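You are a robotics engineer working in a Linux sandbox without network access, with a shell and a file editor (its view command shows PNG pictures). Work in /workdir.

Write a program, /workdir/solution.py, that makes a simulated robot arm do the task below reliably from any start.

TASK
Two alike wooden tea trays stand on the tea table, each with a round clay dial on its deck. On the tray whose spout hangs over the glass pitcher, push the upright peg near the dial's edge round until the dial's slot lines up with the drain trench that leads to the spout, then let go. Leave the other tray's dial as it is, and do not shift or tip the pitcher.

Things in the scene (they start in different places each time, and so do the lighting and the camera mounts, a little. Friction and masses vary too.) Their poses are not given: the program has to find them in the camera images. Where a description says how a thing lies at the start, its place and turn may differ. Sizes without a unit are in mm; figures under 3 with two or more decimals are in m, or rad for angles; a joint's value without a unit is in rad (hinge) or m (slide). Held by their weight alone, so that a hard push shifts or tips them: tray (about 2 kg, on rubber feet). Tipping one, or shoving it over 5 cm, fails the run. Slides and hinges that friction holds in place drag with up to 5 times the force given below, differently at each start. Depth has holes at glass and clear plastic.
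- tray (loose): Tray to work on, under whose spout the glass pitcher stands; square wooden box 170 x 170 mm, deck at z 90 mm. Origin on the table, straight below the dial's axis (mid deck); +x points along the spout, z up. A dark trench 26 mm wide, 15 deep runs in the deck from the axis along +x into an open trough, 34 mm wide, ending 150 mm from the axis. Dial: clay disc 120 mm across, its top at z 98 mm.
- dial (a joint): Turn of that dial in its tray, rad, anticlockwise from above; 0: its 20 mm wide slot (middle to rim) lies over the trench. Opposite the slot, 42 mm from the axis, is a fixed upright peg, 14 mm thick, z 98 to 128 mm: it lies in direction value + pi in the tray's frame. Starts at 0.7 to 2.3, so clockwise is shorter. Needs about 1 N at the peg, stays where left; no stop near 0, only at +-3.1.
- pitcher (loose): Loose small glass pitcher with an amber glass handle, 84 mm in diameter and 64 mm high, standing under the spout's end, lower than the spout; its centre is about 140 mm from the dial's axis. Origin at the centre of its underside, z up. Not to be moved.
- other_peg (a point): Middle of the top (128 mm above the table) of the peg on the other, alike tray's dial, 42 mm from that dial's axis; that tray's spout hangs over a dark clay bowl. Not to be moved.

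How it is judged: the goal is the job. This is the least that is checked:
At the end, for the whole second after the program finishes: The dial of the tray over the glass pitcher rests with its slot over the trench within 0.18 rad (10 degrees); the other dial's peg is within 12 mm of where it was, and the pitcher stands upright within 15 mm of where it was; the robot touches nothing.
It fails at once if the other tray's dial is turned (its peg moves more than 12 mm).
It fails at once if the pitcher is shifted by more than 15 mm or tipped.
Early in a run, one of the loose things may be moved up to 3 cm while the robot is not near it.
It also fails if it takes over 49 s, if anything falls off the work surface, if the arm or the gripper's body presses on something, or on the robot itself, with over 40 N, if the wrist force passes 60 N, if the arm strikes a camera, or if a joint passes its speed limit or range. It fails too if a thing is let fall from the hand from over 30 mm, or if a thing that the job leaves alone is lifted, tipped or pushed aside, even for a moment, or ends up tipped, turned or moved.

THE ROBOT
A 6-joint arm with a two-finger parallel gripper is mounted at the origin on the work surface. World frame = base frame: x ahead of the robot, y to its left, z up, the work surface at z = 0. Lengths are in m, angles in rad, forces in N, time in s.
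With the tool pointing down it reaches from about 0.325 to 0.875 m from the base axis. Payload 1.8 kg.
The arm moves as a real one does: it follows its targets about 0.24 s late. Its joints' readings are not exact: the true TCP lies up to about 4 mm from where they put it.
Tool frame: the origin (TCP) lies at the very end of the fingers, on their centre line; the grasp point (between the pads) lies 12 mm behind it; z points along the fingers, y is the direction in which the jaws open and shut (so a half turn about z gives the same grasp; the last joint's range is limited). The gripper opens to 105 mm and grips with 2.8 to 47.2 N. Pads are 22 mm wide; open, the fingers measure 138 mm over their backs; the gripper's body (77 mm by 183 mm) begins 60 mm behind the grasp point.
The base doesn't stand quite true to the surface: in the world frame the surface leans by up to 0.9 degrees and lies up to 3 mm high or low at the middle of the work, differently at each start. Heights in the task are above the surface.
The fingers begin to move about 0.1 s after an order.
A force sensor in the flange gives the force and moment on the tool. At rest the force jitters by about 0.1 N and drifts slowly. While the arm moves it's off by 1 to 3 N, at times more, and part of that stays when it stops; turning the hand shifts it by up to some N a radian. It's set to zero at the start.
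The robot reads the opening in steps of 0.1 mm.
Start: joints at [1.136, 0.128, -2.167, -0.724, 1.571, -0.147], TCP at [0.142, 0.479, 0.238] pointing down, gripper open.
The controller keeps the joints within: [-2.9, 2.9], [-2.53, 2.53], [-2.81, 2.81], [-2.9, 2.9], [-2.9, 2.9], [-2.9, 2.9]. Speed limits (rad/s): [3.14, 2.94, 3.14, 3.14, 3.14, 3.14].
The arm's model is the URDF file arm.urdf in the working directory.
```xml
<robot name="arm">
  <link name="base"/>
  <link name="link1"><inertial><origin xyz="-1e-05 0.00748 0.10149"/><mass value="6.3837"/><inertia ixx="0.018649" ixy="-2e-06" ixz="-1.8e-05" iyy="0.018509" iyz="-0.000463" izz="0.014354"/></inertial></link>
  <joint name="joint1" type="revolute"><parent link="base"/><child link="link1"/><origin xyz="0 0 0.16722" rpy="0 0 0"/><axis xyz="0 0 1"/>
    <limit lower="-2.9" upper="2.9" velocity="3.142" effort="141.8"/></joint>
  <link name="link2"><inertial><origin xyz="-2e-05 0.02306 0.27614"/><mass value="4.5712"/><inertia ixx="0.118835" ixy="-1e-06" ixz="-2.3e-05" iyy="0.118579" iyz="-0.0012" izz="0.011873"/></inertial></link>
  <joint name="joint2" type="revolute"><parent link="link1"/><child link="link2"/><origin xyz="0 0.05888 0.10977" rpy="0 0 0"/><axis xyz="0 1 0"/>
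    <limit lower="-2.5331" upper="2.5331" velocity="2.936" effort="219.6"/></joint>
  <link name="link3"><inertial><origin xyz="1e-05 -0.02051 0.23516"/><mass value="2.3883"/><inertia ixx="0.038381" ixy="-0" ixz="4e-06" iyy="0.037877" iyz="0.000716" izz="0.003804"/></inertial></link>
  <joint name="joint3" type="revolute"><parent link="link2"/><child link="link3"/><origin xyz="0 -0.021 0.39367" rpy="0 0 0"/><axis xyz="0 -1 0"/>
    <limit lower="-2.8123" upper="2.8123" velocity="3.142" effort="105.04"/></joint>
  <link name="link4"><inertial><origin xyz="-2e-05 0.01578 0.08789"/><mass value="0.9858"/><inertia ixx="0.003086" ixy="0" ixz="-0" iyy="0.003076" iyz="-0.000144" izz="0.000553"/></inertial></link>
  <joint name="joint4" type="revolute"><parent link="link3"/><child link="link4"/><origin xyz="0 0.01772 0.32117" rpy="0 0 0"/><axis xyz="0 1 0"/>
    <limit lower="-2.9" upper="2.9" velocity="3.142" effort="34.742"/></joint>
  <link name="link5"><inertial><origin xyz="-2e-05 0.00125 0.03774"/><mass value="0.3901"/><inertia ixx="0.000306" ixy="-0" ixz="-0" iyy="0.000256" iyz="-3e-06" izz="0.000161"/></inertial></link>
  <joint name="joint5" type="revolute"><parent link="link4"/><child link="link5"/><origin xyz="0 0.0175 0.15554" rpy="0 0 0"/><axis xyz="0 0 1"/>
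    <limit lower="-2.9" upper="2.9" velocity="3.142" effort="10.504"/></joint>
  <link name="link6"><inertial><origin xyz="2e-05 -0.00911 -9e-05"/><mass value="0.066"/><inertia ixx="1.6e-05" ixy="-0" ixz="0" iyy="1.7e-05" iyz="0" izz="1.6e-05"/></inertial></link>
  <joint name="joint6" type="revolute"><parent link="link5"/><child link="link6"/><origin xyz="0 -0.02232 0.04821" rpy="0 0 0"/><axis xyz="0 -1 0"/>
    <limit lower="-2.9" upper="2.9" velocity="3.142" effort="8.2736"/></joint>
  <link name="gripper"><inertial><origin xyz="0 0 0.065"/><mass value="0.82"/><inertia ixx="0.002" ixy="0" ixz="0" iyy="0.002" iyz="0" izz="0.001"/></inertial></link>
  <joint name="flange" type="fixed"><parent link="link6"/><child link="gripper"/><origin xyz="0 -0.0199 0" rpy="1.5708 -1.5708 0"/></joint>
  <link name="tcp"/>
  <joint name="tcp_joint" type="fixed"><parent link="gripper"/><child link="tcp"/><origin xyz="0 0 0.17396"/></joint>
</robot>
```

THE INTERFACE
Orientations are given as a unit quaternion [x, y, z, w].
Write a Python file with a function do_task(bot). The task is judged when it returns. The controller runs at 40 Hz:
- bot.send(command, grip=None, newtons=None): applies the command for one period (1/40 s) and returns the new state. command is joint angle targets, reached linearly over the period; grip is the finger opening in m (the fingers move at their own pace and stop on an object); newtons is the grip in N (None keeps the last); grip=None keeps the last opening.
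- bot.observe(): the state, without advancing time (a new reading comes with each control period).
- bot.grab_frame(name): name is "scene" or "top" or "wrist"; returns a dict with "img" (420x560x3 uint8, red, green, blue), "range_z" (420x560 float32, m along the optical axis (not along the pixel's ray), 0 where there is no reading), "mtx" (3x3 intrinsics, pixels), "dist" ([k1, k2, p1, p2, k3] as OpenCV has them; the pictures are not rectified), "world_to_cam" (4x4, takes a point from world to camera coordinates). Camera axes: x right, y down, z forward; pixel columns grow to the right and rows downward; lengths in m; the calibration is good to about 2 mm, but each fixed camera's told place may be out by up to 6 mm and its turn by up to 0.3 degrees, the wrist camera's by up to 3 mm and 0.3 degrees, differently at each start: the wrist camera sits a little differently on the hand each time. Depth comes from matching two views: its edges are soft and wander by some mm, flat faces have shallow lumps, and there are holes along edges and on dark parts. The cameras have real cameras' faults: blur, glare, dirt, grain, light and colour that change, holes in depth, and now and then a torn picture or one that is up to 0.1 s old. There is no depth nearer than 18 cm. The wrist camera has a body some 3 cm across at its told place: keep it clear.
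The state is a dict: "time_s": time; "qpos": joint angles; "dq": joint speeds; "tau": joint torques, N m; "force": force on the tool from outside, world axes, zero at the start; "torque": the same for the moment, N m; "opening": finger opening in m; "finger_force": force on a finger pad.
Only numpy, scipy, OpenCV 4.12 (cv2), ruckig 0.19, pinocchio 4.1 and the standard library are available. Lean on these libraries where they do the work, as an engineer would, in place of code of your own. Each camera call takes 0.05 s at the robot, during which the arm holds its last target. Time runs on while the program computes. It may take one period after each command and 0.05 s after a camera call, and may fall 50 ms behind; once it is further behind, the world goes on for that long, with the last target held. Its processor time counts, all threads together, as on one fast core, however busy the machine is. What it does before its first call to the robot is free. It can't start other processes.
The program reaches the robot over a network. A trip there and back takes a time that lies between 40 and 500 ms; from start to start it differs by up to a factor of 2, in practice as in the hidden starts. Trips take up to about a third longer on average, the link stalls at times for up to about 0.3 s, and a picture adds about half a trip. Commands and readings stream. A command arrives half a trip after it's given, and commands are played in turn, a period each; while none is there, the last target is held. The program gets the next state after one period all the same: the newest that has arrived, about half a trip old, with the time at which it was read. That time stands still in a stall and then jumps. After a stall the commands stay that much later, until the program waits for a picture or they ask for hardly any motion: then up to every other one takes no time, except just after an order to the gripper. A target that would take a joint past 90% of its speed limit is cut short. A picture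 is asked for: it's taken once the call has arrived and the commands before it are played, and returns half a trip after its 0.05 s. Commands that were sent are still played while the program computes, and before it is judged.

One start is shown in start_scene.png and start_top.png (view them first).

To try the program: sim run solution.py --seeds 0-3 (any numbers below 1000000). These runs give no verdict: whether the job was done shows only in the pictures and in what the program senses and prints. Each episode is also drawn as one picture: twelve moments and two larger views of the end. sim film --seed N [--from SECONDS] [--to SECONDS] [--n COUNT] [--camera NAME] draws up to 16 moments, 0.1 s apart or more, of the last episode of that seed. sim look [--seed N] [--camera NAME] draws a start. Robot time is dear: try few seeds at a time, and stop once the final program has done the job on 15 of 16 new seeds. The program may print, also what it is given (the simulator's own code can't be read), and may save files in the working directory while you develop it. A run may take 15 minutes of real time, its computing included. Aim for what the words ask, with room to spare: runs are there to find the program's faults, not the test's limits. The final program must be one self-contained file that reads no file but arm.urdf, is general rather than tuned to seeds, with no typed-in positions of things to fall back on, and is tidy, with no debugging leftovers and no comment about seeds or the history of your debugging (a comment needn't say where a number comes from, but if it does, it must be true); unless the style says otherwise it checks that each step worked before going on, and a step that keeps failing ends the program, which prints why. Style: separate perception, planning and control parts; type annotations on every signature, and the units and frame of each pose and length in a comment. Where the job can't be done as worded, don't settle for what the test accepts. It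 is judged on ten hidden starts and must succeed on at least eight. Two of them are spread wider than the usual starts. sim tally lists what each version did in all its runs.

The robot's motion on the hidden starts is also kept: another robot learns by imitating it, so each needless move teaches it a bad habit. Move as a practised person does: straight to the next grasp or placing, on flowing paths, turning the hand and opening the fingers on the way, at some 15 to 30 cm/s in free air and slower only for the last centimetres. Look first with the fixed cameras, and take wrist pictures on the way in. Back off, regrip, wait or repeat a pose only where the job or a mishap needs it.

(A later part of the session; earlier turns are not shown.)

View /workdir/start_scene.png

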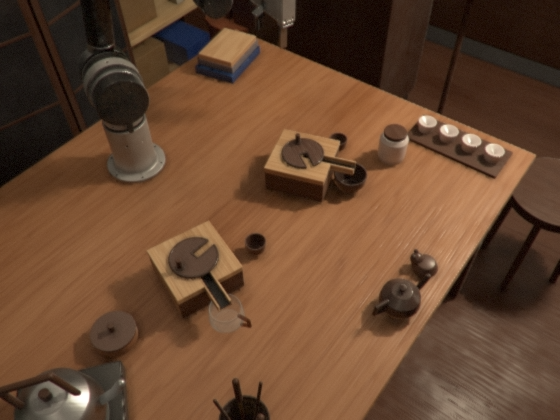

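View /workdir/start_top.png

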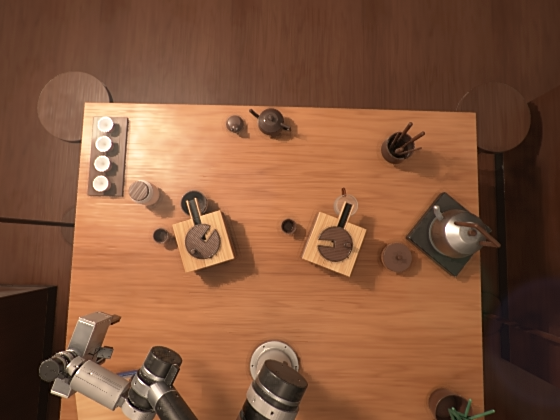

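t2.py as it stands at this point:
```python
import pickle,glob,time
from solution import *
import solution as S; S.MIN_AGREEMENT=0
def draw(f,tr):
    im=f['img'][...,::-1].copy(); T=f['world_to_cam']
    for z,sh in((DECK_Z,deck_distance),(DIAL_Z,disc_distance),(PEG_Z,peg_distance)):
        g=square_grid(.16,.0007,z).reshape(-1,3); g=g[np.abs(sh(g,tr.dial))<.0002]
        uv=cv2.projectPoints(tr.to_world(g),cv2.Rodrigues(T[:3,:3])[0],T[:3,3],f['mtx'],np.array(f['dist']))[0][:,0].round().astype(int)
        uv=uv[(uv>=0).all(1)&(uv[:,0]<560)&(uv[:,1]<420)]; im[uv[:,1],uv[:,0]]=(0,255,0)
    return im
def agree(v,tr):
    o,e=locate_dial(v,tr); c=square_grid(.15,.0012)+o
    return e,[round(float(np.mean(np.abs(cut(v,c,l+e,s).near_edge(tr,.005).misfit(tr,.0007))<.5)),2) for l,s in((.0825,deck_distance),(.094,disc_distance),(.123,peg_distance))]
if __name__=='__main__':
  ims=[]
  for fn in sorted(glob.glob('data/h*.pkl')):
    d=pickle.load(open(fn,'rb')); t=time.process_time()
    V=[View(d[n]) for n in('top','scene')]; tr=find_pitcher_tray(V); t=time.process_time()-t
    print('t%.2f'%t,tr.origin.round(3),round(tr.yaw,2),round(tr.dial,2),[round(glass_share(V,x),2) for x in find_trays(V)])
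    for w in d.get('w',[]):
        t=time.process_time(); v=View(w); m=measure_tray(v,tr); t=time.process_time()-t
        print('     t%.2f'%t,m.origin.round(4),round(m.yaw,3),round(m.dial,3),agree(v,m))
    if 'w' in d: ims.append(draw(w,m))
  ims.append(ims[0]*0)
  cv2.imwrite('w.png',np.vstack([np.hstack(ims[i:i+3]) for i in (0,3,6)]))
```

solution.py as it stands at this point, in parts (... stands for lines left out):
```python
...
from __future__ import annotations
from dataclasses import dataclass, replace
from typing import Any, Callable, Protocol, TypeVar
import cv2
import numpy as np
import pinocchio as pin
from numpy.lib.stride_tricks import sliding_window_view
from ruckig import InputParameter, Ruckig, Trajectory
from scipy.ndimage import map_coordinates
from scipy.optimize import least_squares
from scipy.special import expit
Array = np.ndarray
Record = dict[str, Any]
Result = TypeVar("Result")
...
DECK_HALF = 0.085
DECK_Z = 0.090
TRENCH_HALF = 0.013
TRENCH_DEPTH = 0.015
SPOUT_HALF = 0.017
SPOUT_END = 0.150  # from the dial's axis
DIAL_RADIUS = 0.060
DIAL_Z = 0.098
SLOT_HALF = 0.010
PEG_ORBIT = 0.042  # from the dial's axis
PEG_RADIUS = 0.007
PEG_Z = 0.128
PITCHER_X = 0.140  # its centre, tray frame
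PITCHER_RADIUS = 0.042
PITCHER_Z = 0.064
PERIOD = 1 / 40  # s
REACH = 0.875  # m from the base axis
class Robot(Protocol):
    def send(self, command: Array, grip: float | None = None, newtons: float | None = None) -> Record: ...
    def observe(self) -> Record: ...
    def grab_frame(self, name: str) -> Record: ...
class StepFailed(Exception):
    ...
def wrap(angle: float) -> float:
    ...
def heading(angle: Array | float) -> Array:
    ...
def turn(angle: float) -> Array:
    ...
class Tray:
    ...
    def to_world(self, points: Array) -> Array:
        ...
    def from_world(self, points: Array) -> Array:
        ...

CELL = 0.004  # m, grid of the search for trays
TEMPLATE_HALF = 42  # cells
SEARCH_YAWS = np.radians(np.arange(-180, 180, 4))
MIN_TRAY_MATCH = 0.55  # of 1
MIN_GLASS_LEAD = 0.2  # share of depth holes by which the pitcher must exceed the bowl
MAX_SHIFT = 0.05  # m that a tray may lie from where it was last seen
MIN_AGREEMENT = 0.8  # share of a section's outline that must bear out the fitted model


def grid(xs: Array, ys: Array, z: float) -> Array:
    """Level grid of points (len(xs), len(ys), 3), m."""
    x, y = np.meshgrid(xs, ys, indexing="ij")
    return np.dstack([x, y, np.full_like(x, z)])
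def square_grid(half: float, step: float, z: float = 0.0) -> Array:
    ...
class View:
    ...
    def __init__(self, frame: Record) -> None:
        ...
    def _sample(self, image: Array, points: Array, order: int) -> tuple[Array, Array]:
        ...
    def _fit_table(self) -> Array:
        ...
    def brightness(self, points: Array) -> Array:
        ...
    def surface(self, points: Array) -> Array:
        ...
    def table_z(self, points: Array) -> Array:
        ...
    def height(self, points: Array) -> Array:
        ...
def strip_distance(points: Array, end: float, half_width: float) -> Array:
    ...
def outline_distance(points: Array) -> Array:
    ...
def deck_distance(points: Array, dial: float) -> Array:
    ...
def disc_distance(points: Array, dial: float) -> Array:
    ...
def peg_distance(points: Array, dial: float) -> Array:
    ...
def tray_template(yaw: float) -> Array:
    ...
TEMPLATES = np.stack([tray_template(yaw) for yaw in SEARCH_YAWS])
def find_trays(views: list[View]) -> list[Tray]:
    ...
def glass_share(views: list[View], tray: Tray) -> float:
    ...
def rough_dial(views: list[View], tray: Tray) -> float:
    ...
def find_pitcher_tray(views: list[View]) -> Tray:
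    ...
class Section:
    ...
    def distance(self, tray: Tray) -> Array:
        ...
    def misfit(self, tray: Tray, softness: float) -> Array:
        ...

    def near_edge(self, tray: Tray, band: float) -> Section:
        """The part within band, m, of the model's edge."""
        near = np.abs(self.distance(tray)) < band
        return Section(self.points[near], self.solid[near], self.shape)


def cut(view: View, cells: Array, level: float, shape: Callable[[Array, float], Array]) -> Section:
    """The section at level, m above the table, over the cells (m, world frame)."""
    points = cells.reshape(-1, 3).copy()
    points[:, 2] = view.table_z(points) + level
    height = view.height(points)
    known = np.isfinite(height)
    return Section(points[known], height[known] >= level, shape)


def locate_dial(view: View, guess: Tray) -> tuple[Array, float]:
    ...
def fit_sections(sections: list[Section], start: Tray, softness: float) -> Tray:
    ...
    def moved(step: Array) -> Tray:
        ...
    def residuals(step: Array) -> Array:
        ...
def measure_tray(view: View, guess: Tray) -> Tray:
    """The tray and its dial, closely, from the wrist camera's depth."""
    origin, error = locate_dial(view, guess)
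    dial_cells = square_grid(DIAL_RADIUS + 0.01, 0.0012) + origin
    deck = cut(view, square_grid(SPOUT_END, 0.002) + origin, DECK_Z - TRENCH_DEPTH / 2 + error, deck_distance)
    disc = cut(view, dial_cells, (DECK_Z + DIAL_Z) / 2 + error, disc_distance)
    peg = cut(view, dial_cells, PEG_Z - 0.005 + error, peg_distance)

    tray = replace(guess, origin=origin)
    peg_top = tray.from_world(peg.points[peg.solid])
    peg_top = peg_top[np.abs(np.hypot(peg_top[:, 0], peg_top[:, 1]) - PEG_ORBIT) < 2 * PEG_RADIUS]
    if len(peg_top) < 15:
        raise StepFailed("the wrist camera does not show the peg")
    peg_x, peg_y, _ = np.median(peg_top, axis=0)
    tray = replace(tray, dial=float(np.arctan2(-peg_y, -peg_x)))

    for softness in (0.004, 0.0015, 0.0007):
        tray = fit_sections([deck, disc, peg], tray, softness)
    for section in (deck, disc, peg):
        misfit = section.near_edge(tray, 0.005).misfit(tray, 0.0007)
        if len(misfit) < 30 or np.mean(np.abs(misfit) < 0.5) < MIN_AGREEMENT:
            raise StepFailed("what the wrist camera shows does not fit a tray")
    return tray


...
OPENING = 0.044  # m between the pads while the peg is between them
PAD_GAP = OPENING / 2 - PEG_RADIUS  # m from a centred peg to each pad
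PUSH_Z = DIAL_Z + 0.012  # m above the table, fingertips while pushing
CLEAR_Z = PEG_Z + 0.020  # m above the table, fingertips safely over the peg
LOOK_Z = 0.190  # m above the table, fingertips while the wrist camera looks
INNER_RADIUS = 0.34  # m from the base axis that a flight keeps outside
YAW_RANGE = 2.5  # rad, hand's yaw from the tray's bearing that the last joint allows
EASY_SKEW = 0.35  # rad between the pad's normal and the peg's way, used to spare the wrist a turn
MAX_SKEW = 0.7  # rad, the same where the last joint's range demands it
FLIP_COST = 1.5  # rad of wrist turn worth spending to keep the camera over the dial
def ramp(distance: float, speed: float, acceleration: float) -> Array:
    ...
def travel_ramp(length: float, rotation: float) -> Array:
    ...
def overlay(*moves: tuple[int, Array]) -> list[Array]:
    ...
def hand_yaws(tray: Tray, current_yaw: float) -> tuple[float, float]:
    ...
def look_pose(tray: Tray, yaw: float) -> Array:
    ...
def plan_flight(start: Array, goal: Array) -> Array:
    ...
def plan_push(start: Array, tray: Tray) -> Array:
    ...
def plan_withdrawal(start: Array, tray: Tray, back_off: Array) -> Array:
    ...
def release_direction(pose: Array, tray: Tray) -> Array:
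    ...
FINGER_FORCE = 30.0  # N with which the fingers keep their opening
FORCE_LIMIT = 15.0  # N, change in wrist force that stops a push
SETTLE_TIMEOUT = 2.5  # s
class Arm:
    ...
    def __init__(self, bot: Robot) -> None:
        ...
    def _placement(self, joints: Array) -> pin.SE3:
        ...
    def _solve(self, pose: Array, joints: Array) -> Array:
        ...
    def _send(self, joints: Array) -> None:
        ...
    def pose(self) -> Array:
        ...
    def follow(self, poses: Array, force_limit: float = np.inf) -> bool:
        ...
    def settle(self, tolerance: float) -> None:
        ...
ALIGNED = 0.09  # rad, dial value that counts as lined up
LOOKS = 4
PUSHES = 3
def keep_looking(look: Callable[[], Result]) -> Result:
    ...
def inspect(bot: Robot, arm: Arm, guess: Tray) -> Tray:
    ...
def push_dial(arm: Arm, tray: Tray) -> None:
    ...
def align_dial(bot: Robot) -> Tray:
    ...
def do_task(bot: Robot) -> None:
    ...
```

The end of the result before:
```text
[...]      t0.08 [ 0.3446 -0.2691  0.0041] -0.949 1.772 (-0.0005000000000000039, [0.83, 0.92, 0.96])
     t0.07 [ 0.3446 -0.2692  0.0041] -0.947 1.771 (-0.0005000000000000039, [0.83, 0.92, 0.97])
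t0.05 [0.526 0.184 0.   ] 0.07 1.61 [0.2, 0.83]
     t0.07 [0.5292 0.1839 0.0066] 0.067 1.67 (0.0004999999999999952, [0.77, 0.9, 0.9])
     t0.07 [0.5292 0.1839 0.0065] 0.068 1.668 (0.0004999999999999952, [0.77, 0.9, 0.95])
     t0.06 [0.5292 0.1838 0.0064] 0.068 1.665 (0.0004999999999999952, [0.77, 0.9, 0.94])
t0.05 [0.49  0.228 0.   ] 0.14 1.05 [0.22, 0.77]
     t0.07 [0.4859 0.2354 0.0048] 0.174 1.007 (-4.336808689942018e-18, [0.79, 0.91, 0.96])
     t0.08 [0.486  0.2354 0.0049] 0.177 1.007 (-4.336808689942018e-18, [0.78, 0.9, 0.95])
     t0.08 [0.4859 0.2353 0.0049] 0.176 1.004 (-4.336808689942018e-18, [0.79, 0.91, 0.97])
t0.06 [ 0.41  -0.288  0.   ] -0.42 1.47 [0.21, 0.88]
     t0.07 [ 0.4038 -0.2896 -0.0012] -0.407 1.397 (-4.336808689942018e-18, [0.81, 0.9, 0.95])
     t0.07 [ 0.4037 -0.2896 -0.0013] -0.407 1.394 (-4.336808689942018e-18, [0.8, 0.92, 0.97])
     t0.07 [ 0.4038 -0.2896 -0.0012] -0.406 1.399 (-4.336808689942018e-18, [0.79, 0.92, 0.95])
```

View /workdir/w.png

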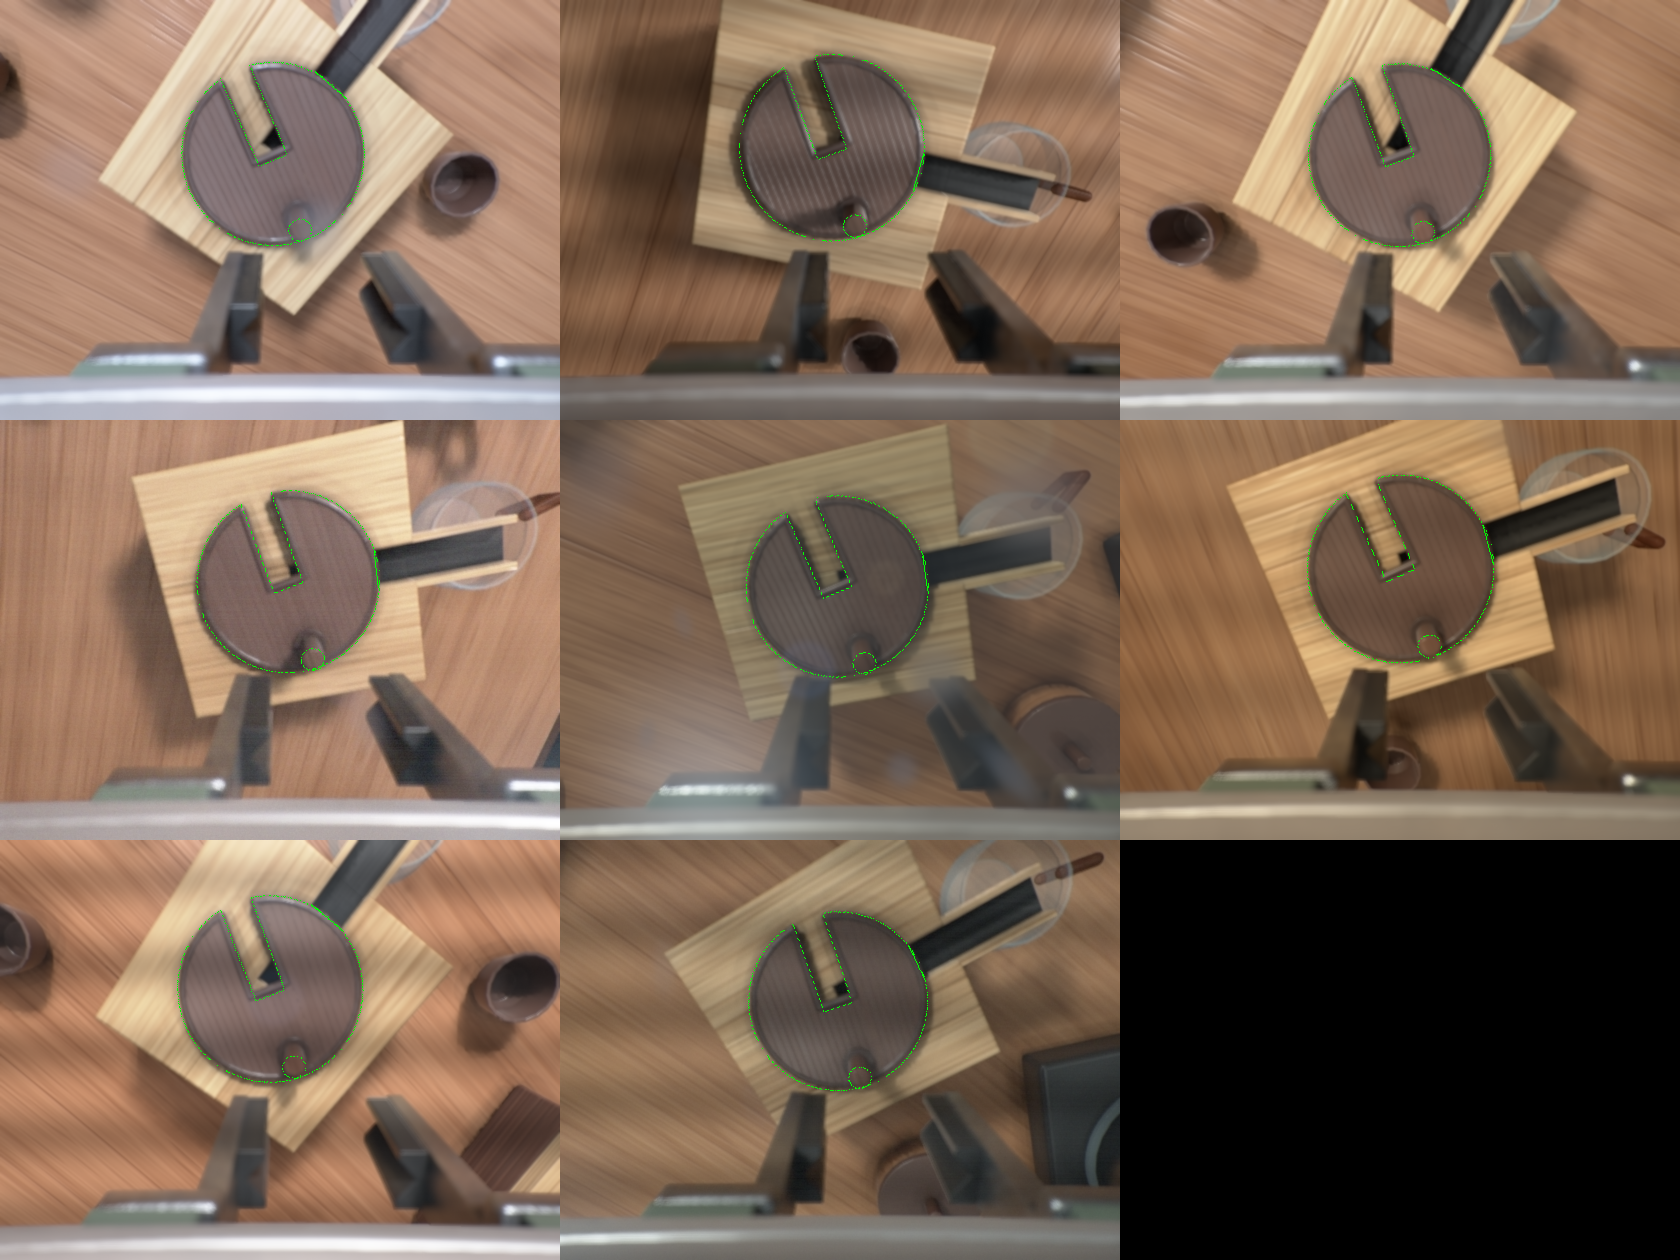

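```bash
cd /workdir; python3 - <<'E'
s=open('solution.py').read()
s=s.replace('''def cut(view: View, cells: Array, level: float, shape: Callable[[Array, float], Array]) -> Section:
    """The section at level, m above the table, over the cells (m, world frame)."""''','''def cut(view: View, cells: Array, level: float, shape: Callable[[Array, float], Array]) -> Section:
    """The section of a top face at level, m above the table, over the cells (m, world frame)."""''')
s=s.replace("height[known] >= level, shape)","height[known] > level - FACE_MARGIN, shape)")
s=s.replace("DECK_Z - TRENCH_DEPTH / 2 + error","DECK_Z + error").replace("(DECK_Z + DIAL_Z) / 2 + error, disc","DIAL_Z + error, disc").replace("PEG_Z - 0.005 + error","PEG_Z + error")
s=s.replace("MIN_AGREEMENT = 0.8 ","FACE_MARGIN = 0.004  # m below a top face that still counts as that face\nMIN_AGREEMENT = 0.75 ")
open('solution.py','w').write(s)
E
sed -i 's/(.0825,deck/(.09,deck/; s/(.094,disc/(.098,disc/; s/(.123,peg/(.128,peg/; s/square_grid(.16,.0007,z)/square_grid(.16,.00037,z)/' t2.py; OMP_NUM_THREADS=1 python3 t2.py
cat > mk.sh <<'E'
#!/bin/bash
# solution + recorder -> rec.py
cp solution.py rec.py; [ -n "$1" ] && echo -e "$1" >> rec.py; cat >> rec.py <<'F'

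_do=do_task
class _Rec:
    def __init__(s,b): s.b=b; s.log=[]; s.frames=[]
    def send(s,c,grip=None,newtons=None):
        r=s.b.send(c,grip=grip,newtons=newtons); s.log.append((np.array(c),r)); return r
    def observe(s): return s.b.observe()
    def grab_frame(s,n):
        f=s.b.grab_frame(n); s.frames.append((n,len(s.log),f)); return f
_m=measure_tray; _T=[]
def measure_tray(v,g):
    t=_m(v,g); _T.append((t.origin,t.yaw,t.dial)); print('meas',t.origin.round(4),round(t.yaw,3),round(t.dial,3),'moved',(1000*(t.origin-g.origin)).round(1),round(t.yaw-g.yaw,3)); return t
def do_task(bot):
    import pickle,time
    r=_Rec(bot); _do(r)
    fn=f'data/r{time.time_ns()}.pkl'; print(fn)
    pickle.dump(dict(log=r.log,frames=r.frames,trays=_T),open(fn,'wb'))
F
E
chmod +x mk.sh; ./mk.sh; sim run rec.py --seeds 12-15
```

```text
t0.07 [0.522 0.172 0.   ] -0.14 1.12 [0.17, 0.75]
     t0.06 [0.5182 0.1807 0.0022] -0.101 1.065 (0.0004999999999999952, [0.95, 0.92, 0.96])
     t0.07 [0.5182 0.1808 0.0021] -0.101 1.056 (0.0004999999999999952, [0.96, 0.93, 0.96])
     t0.07 [0.5183 0.1807 0.0021] -0.101 1.064 (0.0004999999999999952, [0.95, 0.93, 0.94])
t0.05 [0.466 0.124 0.   ] 0.14 2.3 [0.15, 0.7]
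     t0.06 [0.4569 0.1269 0.0045] 0.186 2.127 (-0.0005000000000000039, [0.92, 0.91, 0.9])
     t0.05 [0.4569 0.1268 0.0043] 0.186 2.126 (-4.336808689942018e-18, [0.92, 0.91, 0.91])
     t0.06 [0.4569 0.1268 0.0044] 0.186 2.125 (-4.336808689942018e-18, [0.93, 0.9, 0.92])
t0.05 [ 0.634 -0.18   0.   ] -0.07 0.91 [0.86, 0.24]
     t0.06 [ 0.632  -0.175   0.0021] -0.08 0.88 (0.0004999999999999952, [0.95, 0.92, 0.97])
     t0.06 [ 0.6319 -0.1752  0.002 ] -0.08 0.879 (0.0004999999999999952, [0.94, 0.93, 0.94])
     t0.07 [ 0.6321 -0.1751  0.002 ] -0.079 0.882 (0.0004999999999999952, [0.94, 0.93, 0.98])
t0.06 [ 0.65  -0.112  0.   ] 0.42 1.75 [0.21, 0.77]
     t0.07 [ 0.654  -0.1142  0.0038] 0.433 1.73 (0.0004999999999999952, [0.94, 0.92, 0.92])
     t0.05 [ 0.6538 -0.1141  0.0039] 0.43 1.739 (0.0004999999999999952, [0.95, 0.92, 0.95])
     t0.06 [ 0.6538 -0.1141  0.0038] 0.431 1.732 (0.0004999999999999952, [0.95, 0.92, 0.98])
t0.05 [ 0.35  -0.268  0.   ] -0.91 1.68 [0.16, 0.79]
     t0.07 [ 0.345  -0.269   0.0041] -0.943 1.764 (-0.0005000000000000039, [0.94, 0.9, 0.94])
     t0.08 [ 0.3452 -0.2686  0.0041] -0.95 1.769 (-0.0005000000000000039, [0.94, 0.9, 0.95])
     t0.06 [ 0.3451 -0.2686  0.0041] -0.948 1.766 (-0.0005000000000000039, [0.95, 0.9, 0.96])
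t0.05 [0.526 0.184 0.   ] 0.07 1.61 [0.2, 0.83]
     t0.08 [0.5291 0.1845 0.0066] 0.069 1.666 (0.0004999999999999952, [0.93, 0.93, 0.94])
     t0.08 [0.5291 0.1845 0.0065] 0.069 1.666 (0.0004999999999999952, [0.94, 0.93, 0.96])
     t0.07 [0.529  0.1845 0.0064] 0.068 1.664 (0.0004999999999999952, [0.94, 0.93, 0.96])
t0.05 [0.49  0.228 0.   ] 0.14 1.05 [0.22, 0.77]
     t0.08 [0.4862 0.236  0.0048] 0.176 1.004 (-4.336808689942018e-18, [0.93, 0.92, 0.92])
     t0.08 [0.4863 0.236  0.0049] 0.176 1.006 (-4.336808689942018e-18, [0.94, 0.92, 0.91])
     t0.07 [0.4863 0.2359 0.0049] 0.176 1.003 (-4.336808689942018e-18, [0.95, 0.92, 0.93])
t0.05 [ 0.41  -0.288  0.   ] -0.42 1.47 [0.21, 0.88]
     t0.07 [ 0.4041 -0.289  -0.0012] -0.406 1.392 (-4.336808689942018e-18, [0.94, 0.91, 0.98])
     t0.07 [ 0.4041 -0.2889 -0.0013] -0.407 1.391 (-4.336808689942018e-18, [0.94, 0.91, 0.96])
     t0.07 [ 0.4043 -0.289  -0.0012] -0.405 1.393 (-4.336808689942018e-18, [0.95, 0.91, 0.96])
seed 12: ran (10.87 s, 0.27 s of it while the program computed)
  peaks (forces smoothed over 0.04 s; joint_speed as a share of its limit): {'wrist_N': 4.87, 'joint_speed': 0.47}
  printed:
    meas [0.4565 0.1267 0.0044] 0.183 2.133 moved [-9.5  6.7  4.4] -0.027
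    meas [0.4593 0.1279 0.0044] 0.184 -0.015 moved [ 2.8  1.2 -0. ] 0.001
    Done: the slot is -0.015 rad from the trench.
    data/r1799218858341328933.pkl
seed 13: ran (11.37 s, 0.28 s of it while the program computed)
  peaks (forces smoothed over 0.04 s; joint_speed as a share of its limit): {'wrist_N': 4.1, 'joint_speed': 0.52}
  printed:
    meas [ 0.6323 -0.1743  0.0021] -0.077 0.883 moved [-1.7  5.7  2.1] -0.007
    meas [ 0.6316 -0.1753  0.0021] -0.077 -0.011 moved [-0.8 -1.  -0. ] 0.0
    Done: the slot is -0.011 rad from the trench.
    data/r1799218856937105130.pkl
seed 14: ran (11.45 s, 0.17 s of it while the program computed)
  peaks (forces smoothed over 0.04 s; joint_speed as a share of its limit): {'wrist_N': 7.22, 'joint_speed': 0.43}
  printed:
    meas [ 0.6543 -0.1144  0.0035] 0.434 1.729 moved [ 4.3 -2.4  3.5] 0.015
    Stopped: the arm does not reach its target.
    data/r1799218858417567040.pkl
seed 15: ran (10.46 s, 0.12 s of it while the program computed)
  peaks (forces smoothed over 0.04 s; joint_speed as a share of its limit): {'wrist_N': 7.21, 'joint_speed': 0.62}
  printed:
    meas [0.5167 0.1787 0.0021] -0.098 1.059 moved [-5.3  6.7  2.1] -0.028
    Stopped: the arm does not reach its target.
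    data/r1799218857900955820.pkl
seed 12 drawn, picture: /workdir/pics/film_24_12.png
seed 13 drawn, picture: /workdir/pics/film_24_13.png
seed 14 drawn, picture: /workdir/pics/film_24_14.png
seed 15 drawn, picture: /workdir/pics/film_24_15.png
4 run
```

```bash
cd /workdir; cat > t3.py <<'E'
import pickle,glob,sys
from solution import *
m=pin.buildModelFromUrdf('arm.urdf');dd=m.createData()
def fk(q):
    pin.framesForwardKinematics(m,dd,q);return dd.oMf[m.getFrameId('tcp')].translation.copy()
for fn in sys.argv[1:]:
    d=pickle.load(open(fn,'rb')); o,y,a=d['trays'][0]; tr=Tray(o,y,a); k=d['frames'][2][1]; print(fn,[f[:2] for f in d['frames']])
    for c,s in d['log'][k-15:k+150:5]:
        print(round(s['time_s'],2),(1000*tr.from_world(fk(c))).round(1),(1000*tr.from_world(fk(s['qpos']))).round(1),(s['force']@turn(y)).round(1),round(s['opening']*1000,1),round(s['finger_force'],1),(1000*(s['qpos']-c)).round(0))
E
python3 t3.py data/r1799218858417567040.pkl data/r1799218858341328933.pkl data/r1799218857900955820.pkl
```

View /workdir/pics/film_24_14.png

```text
data/r1799218858417567040.pkl [('top', 0), ('scene', 0), ('wrist', 146)]
3.89 [ -5.  -37.9 186.5] [-15.9   9.2 194.9] [-0.   0.5  0.2] 44.0 0.0 [  41.  -88. -137.  -61.   -0.   80.]
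4.03 [ -5.  -38.  186.5] [-10.1 -15.  192.7] [ 1.1 -0.1  0.6] 44.0 0.0 [ 20. -47. -71. -35.  -0.  39.]
4.13 [ -5.  -38.  186.5] [ -7.4 -26.9 191.6] [ 0.4  0.2 -0.6] 44.0 0.0 [  9. -26. -37. -21.  -0.  19.]
4.53 [ -5.  -38.  186.5] [ -4.9 -37.3 187.7] [0.6 0.4 0.6] 44.0 0.0 [ 1. -3. -2. -2.  0.  1.]
4.65 [ -3.1 -38.6 185.1] [ -4.9 -37.7 187.2] [0.6 0.4 0. ] 44.0 0.0 [-1. -7. -7. -1.  0. -1.]
4.78 [  2.6 -40.3 178.1] [ -4.9 -37.9 186.9] [0.7 0.4 0.1] 44.0 0.0 [ -5. -29. -20.   8.   0.  -5.]
4.9 [  6.4 -41.4 164.5] [ -4.4 -38.3 186.6] [ 0.7  0.4 -0. ] 44.0 0.0 [ -8. -56. -20.  35.   0.  -8.]
5.03 [  6.6 -41.5 146.4] [ -2.5 -40.2 183.4] [0.  0.5 0.6] 44.0 0.0 [ -8. -76.   2.  79.   0.  -8.]
5.15 [  6.6 -41.5 128.8] [ -0.6 -41.9 174.7] [ 1.  -0.6 -0.1] 44.0 0.0 [ -8. -87.  20. 114.   0.  -5.]
5.28 [  6.6 -41.5 116.5] [  2.6 -45.  161.7] [ 0.4  0.2 -0.2] 44.0 0.0 [ -8. -81.  27. 109.  -0.  -2.]
5.41 [  6.4 -41.5 110.8] [  6.8 -46.4 148.5] [ 0.5 -0.1  0.8] 44.0 0.0 [ -5. -61.  28.  83.   0.  -1.]
5.53 [  4.1 -41.3 110. ] [  7.  -44.3 132.3] [ 0.6 -0.7 -0.3] 44.0 0.0 [ -0. -34.  25.  56.   0.   2.]
5.66 [ -0.4 -41.1 110. ] [  6.6 -42.4 118.7] [ 0.7  0.5 -1.2] 44.0 0.0 [ 6. -5. 29. 36.  0.  6.]
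5.77 [ -5.2 -40.9 110. ] [  6.  -41.7 113.5] [ 1.4 -0.3  0.2] 44.0 0.0 [10. 10. 39. 30.  0.  8.]
5.9 [ -9.3 -40.5 110. ] [  4.5 -40.2 110.9] [ 1.  -0.3 -0.3] 44.0 0.0 [ 14.  17.  42.  25.   0. -15.]
6.03 [-12.8 -39.8 110. ] [  1.5 -37.4 107.2] [ 0.9 -0.3  1. ] 44.0 0.0 [ 17.  22.  40.  23.   0. -82.]
6.15 [-17.6 -38.1 110. ] [ -2.8 -36.1 105.2] [ 1.1  0.2 -1.1] 44.0 0.0 [  17.   27.   44.   25.    0. -185.]
6.28 [-23.8 -34.9 110. ] [ -7.7 -38.  108. ] [0.4 0.7 0.2] 44.0 0.0 [  14.   28.   56.   31.   -0. -293.]
6.41 [-30.  -30.2 110. ] [-12.  -37.6 108.5] [ 5.5 -2.6 -4.2] 44.0 2.3 [  11.   34.   71.   39.    0. -388.]
6.53 [-35.3 -24.4 110. ] [-17.  -36.2 108.5] [ 5.8 -3.9 -3.9] 44.0 2.5 [   7.   38.   80.   43.   -0. -448.]
6.66 [-39.5 -17.6 110. ] [-23.  -33.3 108.6] [ 4.9 -5.2 -3.1] 44.0 2.5 [   1.   40.   83.   45.   -0. -481.]
6.78 [-42.4 -10.1 110. ] [-28.9 -28.9 108.7] [ 3.6 -5.  -6.3] 44.0 2.5 [  -6.   38.   81.   43.   -0. -498.]
6.91 [-43.9  -2.2 110. ] [-34.3 -23.4 108.7] [ 3.  -3.  -4.4] 44.0 1.9 [ -13.   35.   74.   40.    0. -508.]
7.03 [-43.9   5.  110. ] [-39.  -18.7 109.1] [ 4.4 -0.  -2.8] 44.0 1.5 [ -22.   31.   65.   35.    0. -509.]
7.15 [-43.2  10.4 110. ] [-43.6 -14.1 109.6] [ 4.5 -2.2 -0.8] 44.0 1.4 [ -29.   23.   50.   26.    0. -455.]
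7.28 [-42.4  13.6 110. ] [-45.9  -7.1 109.7] [ 3.  -2.4 -1.8] 44.0 1.5 [ -28.   16.   33.   17.    0. -352.]
7.41 [-42.   14.9 110. ] [-46.6  -0.7 109.6] [ 1.  -3.7 -1.3] 44.0 1.8 [ -23.   10.   19.    9.   -0. -237.]
7.53 [-42.  15. 110.] [-46.5   3.9 109.6] [-1.4 -3.1 -1.5] 44.0 1.9 [ -18.    6.   10.    4.   -0. -136.]
7.65 [-42.  15. 110.] [-46.2   7.1 109.5] [-2.2 -3.1 -1. ] 44.0 2.0 [-14.   3.   4.   1.  -0. -63.]
7.78 [-42.  15. 110.] [-45.9   8.9 109.5] [-4.3 -3.8  0.4] 44.0 2.3 [-11.   2.   2.   0.  -1. -25.]
7.9 [-42.  15. 110.] [-45.6  10.1 109.5] [-5.  -4.2  1.3] 44.0 2.4 [ -9.   1.   0.  -0.  -2. -10.]
8.03 [-42.  15. 110.] [-45.5  10.5 109.4] [-4.4 -3.9  0.9] 44.0 2.3 [-9.  1.  0. -0. -2. -4.]
8.16 [-42.  15. 110.] [-45.4  10.6 109.4] [-4.2 -3.7  1.1] 44.0 2.3 [-8.  1. -0. -0. -2. -2.]
data/r1799218858341328933.pkl [('top', 0), ('scene', 0), ('wrist', 115), ('wrist', 323)]
3.2 [ 22.1 -47.9 185.6] [  2.5 -15.6 191.6] [-0.6 -1.3  0.1] 44.0 0.0 [ 61. -55. -50.   1.   0. 113.]
3.33 [ 22.1 -47.9 185.6] [ 10.9 -29.8 190.2] [ 0.4 -1.   0.2] 44.0 0.0 [ 34. -35. -30.   1.  -0.  61.]
3.45 [ 22.1 -47.9 185.6] [ 16.6 -39.6 188.6] [-0.3 -1.7  0.9] 44.0 0.0 [ 15. -19. -15.   1.  -0.  27.]
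3.94 [ 22.1 -47.9 185.6] [ 21.7 -47.5 185.7] [-0.4 -0.6 -0.7] 44.0 0.0 [ 1. -1. -1.  1.  0.  0.]
4.06 [ 22.2 -45.8 184.2] [ 22.2 -47.7 185.9] [-0.6 -0.6 -0.6] 44.0 0.0 [-4. -4.  2.  5.  0. -4.]
4.19 [ 22.3 -39.8 177.3] [ 22.2 -47.8 185.8] [-0.6 -0.7 -0.4] 44.0 0.0 [-16. -22.  10.  32.  -0. -16.]
4.32 [ 22.4 -35.8 163.8] [ 22.2 -47.8 185.6] [-0.4 -0.4 -0.8] 44.0 0.0 [-24. -59.  26.  85.   0. -24.]
4.43 [ 22.4 -35.5 146. ] [ 23.4 -48.  185.3] [-1.2 -0.7  0.3] 44.0 0.0 [ -25. -108.   44.  148.    0.  -23.]
4.57 [ 22.4 -35.5 128.6] [ 26.9 -46.  182.1] [-0.6 -1.5  1.1] 44.0 0.0 [ -20. -145.   58.  191.    0.  -13.]
4.69 [ 22.4 -35.5 116.4] [ 26.6 -41.5 169.9] [ 0.5 -0.7  1.3] 44.0 0.0 [ -11. -152.   53.  194.    0.   -7.]
4.82 [ 22.2 -35.6 110.8] [ 26.7 -39.7 153.9] [-0.3 -2.3  0.3] 44.0 0.0 [  -7. -124.   41.  156.    0.   -3.]
4.92 [ 20.  -36.4 110. ] [ 26.5 -39.2 140.3] [ 0.4 -1.1  0.3] 44.0 0.0 [ -4. -85.  37. 114.   0.  -0.]
5.07 [ 15.8 -37.9 110. ] [ 25.7 -38.8 123.3] [-0.3 -1.5 -0. ] 44.0 0.0 [  1. -29.  37.  62.   0.   5.]
5.19 [ 11.2 -39.5 110. ] [ 24.2 -38.3 115. ] [-0.6 -1.1  0.3] 44.0 0.0 [ 6.  0. 43. 41.  0.  7.]
5.32 [  7.3 -40.7 110. ] [ 21.4 -37.7 112.1] [-0.1 -0.9 -0. ] 44.0 0.0 [ 11.  11.  44.  32.   0. -16.]
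5.44 [  3.8 -41.4 110. ] [ 17.5 -37.1 110.5] [ 0.1 -1.1  0.4] 44.0 0.0 [ 13.  15.  43.  27.   0. -83.]
5.56 [ -1.2 -41.7 110. ] [ 12.8 -36.4 108.2] [ 0.2 -1.4  0.3] 44.0 0.0 [  15.   21.   46.   28.    0. -191.]
5.69 [ -8.1 -41.2 110. ] [  8.2 -36.5 107.4] [ 3.1  0.9 -3.7] 44.0 1.5 [  15.   26.   53.   33.    0. -318.]
5.81 [-15.6 -39.3 110. ] [  5.1 -38.  108.4] [ 2.3  0.1 -2.2] 44.0 1.3 [   9.   28.   66.   41.    0. -436.]
5.92 [-22.7 -36.  110. ] [  0.8 -38.8 108.6] [ 4.5 -0.8 -2.8] 44.0 1.6 [   2.   31.   74.   46.    0. -526.]
6.07 [-29.1 -31.4 110. ] [ -5.9 -38.7 108.6] [ 3.7 -1.6 -2.7] 44.0 1.6 [  -8.   30.   72.   45.   -0. -559.]
6.18 [-34.6 -25.7 110. ] [-12.4 -37.7 108.6] [ 1.4  1.3 -1.2] 44.0 1.2 [ -20.   28.   69.   43.    0. -597.]
6.31 [-39. -19. 110.] [-19.  -36.7 109.1] [ 2.3  0.4 -1. ] 44.0 1.1 [ -34.   24.   60.   37.    0. -614.]
6.43 [-42.1 -11.6 110. ] [-25.3 -35.2 109.4] [ 2.2  0.2 -1.7] 44.0 1.1 [ -49.   19.   49.   29.    0. -626.]
6.57 [-43.8  -3.7 110. ] [-31.4 -30.4 109.4] [ 1.4  0.6 -1.3] 44.0 1.1 [ -58.   14.   33.   20.    0. -624.]
6.68 [-44.1   3.8 110. ] [-35.9 -24.7 109.3] [ 2.   0.4 -0.7] 44.0 1.2 [ -64.    9.   19.   11.    0. -628.]
6.82 [-43.4   9.5 110. ] [-39.9 -17.3 109.2] [ 2.4 -0.8 -1.5] 44.0 1.2 [ -62.    4.    4.    1.   -0. -565.]
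6.93 [-42.6  13.1 110. ] [-42.1 -10.4 109.1] [ 2.3  0.  -0.8] 44.0 1.4 [ -55.    1.   -5.   -4.   -0. -479.]
7.07 [-42.1  14.8 110. ] [-43.3  -2.7 109. ] [ 1.4 -1.  -1.6] 44.0 1.4 [ -41.   -0.   -9.   -6.   -0. -336.]
7.19 [-42.  15. 110.] [-43.9   3.5 109. ] [1.8 0.2 0.8] 44.0 1.1 [ -27.   -1.   -9.   -6.   -0. -203.]
7.32 [-42.  15. 110.] [-44.4   8.  109.1] [1.1 0.  0.3] 44.0 1.0 [ -17.   -1.   -9.   -6.   -0. -103.]
7.44 [-42.  15. 110.] [-44.7  10.5 109. ] [ 2.1 -0.7  0.7] 44.0 1.0 [-11.  -1.  -9.  -6.  -0. -45.]
7.57 [-42.  15. 110.] [-44.8  12.1 109.1] [ 1.6 -0.5 -0.6] 44.0 1.0 [ -7.  -1.  -9.  -6.  -0. -18.]
data/r1799218857900955820.pkl [('top', 0), ('scene', 0), ('wrist', 107)]
3.11 [ -2.  -47.4 187.9] [-43.8 -16.7 194.7] [0.2 0.  0.7] 44.0 0.0 [ 79. -70. -73.  -4.   0.  79.]
3.23 [ -2.  -47.4 187.9] [-25.8 -30.7 192.8] [-0.4  0.7 -0. ] 44.0 0.0 [ 42. -43. -45.  -4.  -0.  43.]
3.35 [ -2.  -47.4 187.9] [-12.  -40.2 191. ] [-0.4 -0.2  1. ] 44.0 0.0 [ 18. -21. -21.  -4.  -0.  19.]
3.85 [ -2.  -47.4 187.9] [ -2.  -47.  188.6] [-1.3  0.7  0.5] 44.0 0.0 [ 1. -1. -1. -2.  0.  0.]
3.98 [ -4.  -46.3 187.5] [ -1.9 -47.2 188.3] [-1.1  0.2  0.7] 44.0 0.0 [-3.  1.  5.  2.  0. -3.]
4.1 [-11.3 -42.  183. ] [ -1.9 -47.3 188.1] [-1.2  0.7  0.5] 44.0 0.0 [-14.   1.  27.  25.   0. -14.]
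4.22 [-18.6 -37.8 171.8] [ -1.9 -47.3 188.1] [-0.9  0.5  0.3] 44.0 0.0 [-25. -17.  56.  72.   0. -25.]
4.36 [-20.6 -36.6 154.7] [ -1.9 -47.3 188.1] [-1.4  0.5  0.3] 44.0 0.0 [-28. -60.  78. 138.   0. -29.]
4.48 [-20.6 -36.6 136. ] [ -3.7 -47.4 186.7] [ 0.  -0.1  1.5] 44.0 0.0 [ -28. -113.   88.  201.   -0.  -22.]
4.6 [-20.6 -36.6 120.8] [ -9.7 -44.1 181.5] [-0.2 -0.5  2. ] 44.0 0.0 [ -19. -154.   75.  225.    0.  -13.]
4.73 [-20.6 -36.6 112.3] [-14.9 -40.4 168.6] [0.9 0.6 1. ] 44.0 0.0 [ -10. -153.   55.  203.    0.   -6.]
4.85 [-21.8 -36.4 110.1] [-16.7 -39.1 153.1] [1.  0.2 0.5] 44.0 0.0 [  -8. -120.   41.  157.    0.   -4.]
4.97 [-25.6 -35.7 110. ] [-17.9 -38.8 135.7] [-0.9  0.1  0.5] 44.0 0.0 [-10. -69.  36. 104.   0.  -6.]
5.08 [-30.3 -34.7 110. ] [-18.7 -38.8 123.4] [-0.3 -0.8  1.8] 44.0 0.0 [-13. -30.  39.  71.   0. -10.]
5.22 [-34.6 -33.4 110. ] [-19.9 -38.4 114.6] [ 0.1 -0.6  0.4] 44.0 0.0 [-17.  -0.  42.  45.   0. -34.]
5.35 [-37.6 -30.8 110. ] [-22.5 -37.1 111.8] [ 0.6 -0.4  0.5] 44.0 0.0 [ -20.    9.   38.   30.    0. -114.]
5.48 [-40.4 -26.3 110. ] [-26.9 -35.7 110.3] [-0.3 -0.2  1.5] 44.0 0.0 [ -25.   10.   28.   20.    0. -256.]
5.6 [-43.5 -19.3 110. ] [-31.4 -34.6 108.4] [ 0.2 -0.3 -0.3] 44.0 0.2 [ -36.   10.   18.   12.    0. -453.]
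5.72 [-45.7 -10.6 110. ] [-33.8 -32.7 108.4] [ 4.9 -0.4  1.7] 44.0 2.6 [ -49.    7.    5.   -1.   -0. -661.]
5.85 [-46.1  -1.6 110. ] [-36.8 -29.4 108.4] [ 6.3 -0.3 -0.7] 44.0 2.8 [ -59.    1.  -11.  -11.   -0. -822.]
5.97 [-45.1   5.9 110. ] [-39.7 -24.8 108.4] [ 7.5  1.3 -0.8] 44.0 2.8 [ -62.   -6.  -27.  -20.   -0. -899.]
6.1 [-43.6  11.1 110. ] [-43.  -17.7 108.4] [ 8.1 -0.8 -0.4] 44.0 2.7 [ -55.  -11.  -39.  -28.   -0. -834.]
6.23 [-42.5  14.  110. ] [-46.8  -9.8 108.4] [ 8.3 -3.3  1.5] 44.0 2.5 [ -42.  -14.  -47.  -32.   -0. -672.]
6.35 [-42.   14.9 110. ] [-48.   -2.8 109.3] [ 5.2 -6.2 -3.3] 44.0 2.4 [ -29.  -15.  -44.  -30.   -0. -486.]
6.45 [-42.  15. 110.] [-47.6   2.7 110.1] [ 4.6 -7.9 -2.4] 44.0 2.3 [ -19.  -13.  -35.  -24.   -0. -327.]
6.57 [-42.  15. 110.] [-46.4   7.6 110.1] [ 4.1 -6.6 -2.4] 44.0 2.2 [ -11.   -9.  -25.  -18.   -0. -181.]
6.57 [-42.  15. 110.] [-46.4   7.6 110.1] [ 4.1 -6.6 -2.4] 44.0 2.2 [ -11.   -9.  -25.  -18.   -0. -181.]
6.86 [-42.  15. 110.] [-44.7  12.9 110.2] [ 2.2 -8.   0.2] 44.0 2.2 [ -2.  -4. -12. -10.  -0. -23.]
6.98 [-42.  15. 110.] [-44.1  13.7 110. ] [-1.3 -9.4  3.6] 44.0 2.6 [-1. -3. -8. -6. -0. -8.]
7.1 [-42.  15. 110.] [-44.  14. 110.] [-1.1 -9.4  3.9] 44.0 2.6 [-0. -3. -8. -6. -0. -3.]
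7.22 [-42.  15. 110.] [-44.  14. 110.] [-1.  -9.7  3.4] 44.0 2.6 [-0. -3. -8. -6. -0. -0.]
7.34 [-42.  15. 110.] [-44.   14.1 110. ] [-1.1 -9.8  3.5] 44.0 2.6 [-0. -2. -7. -6. -0.  0.]
7.47 [-42.  15. 110.] [-44.   14.1 110. ] [-1.3 -9.8  3.3] 44.0 2.5 [-0. -2. -7. -6. -0.  1.]
```

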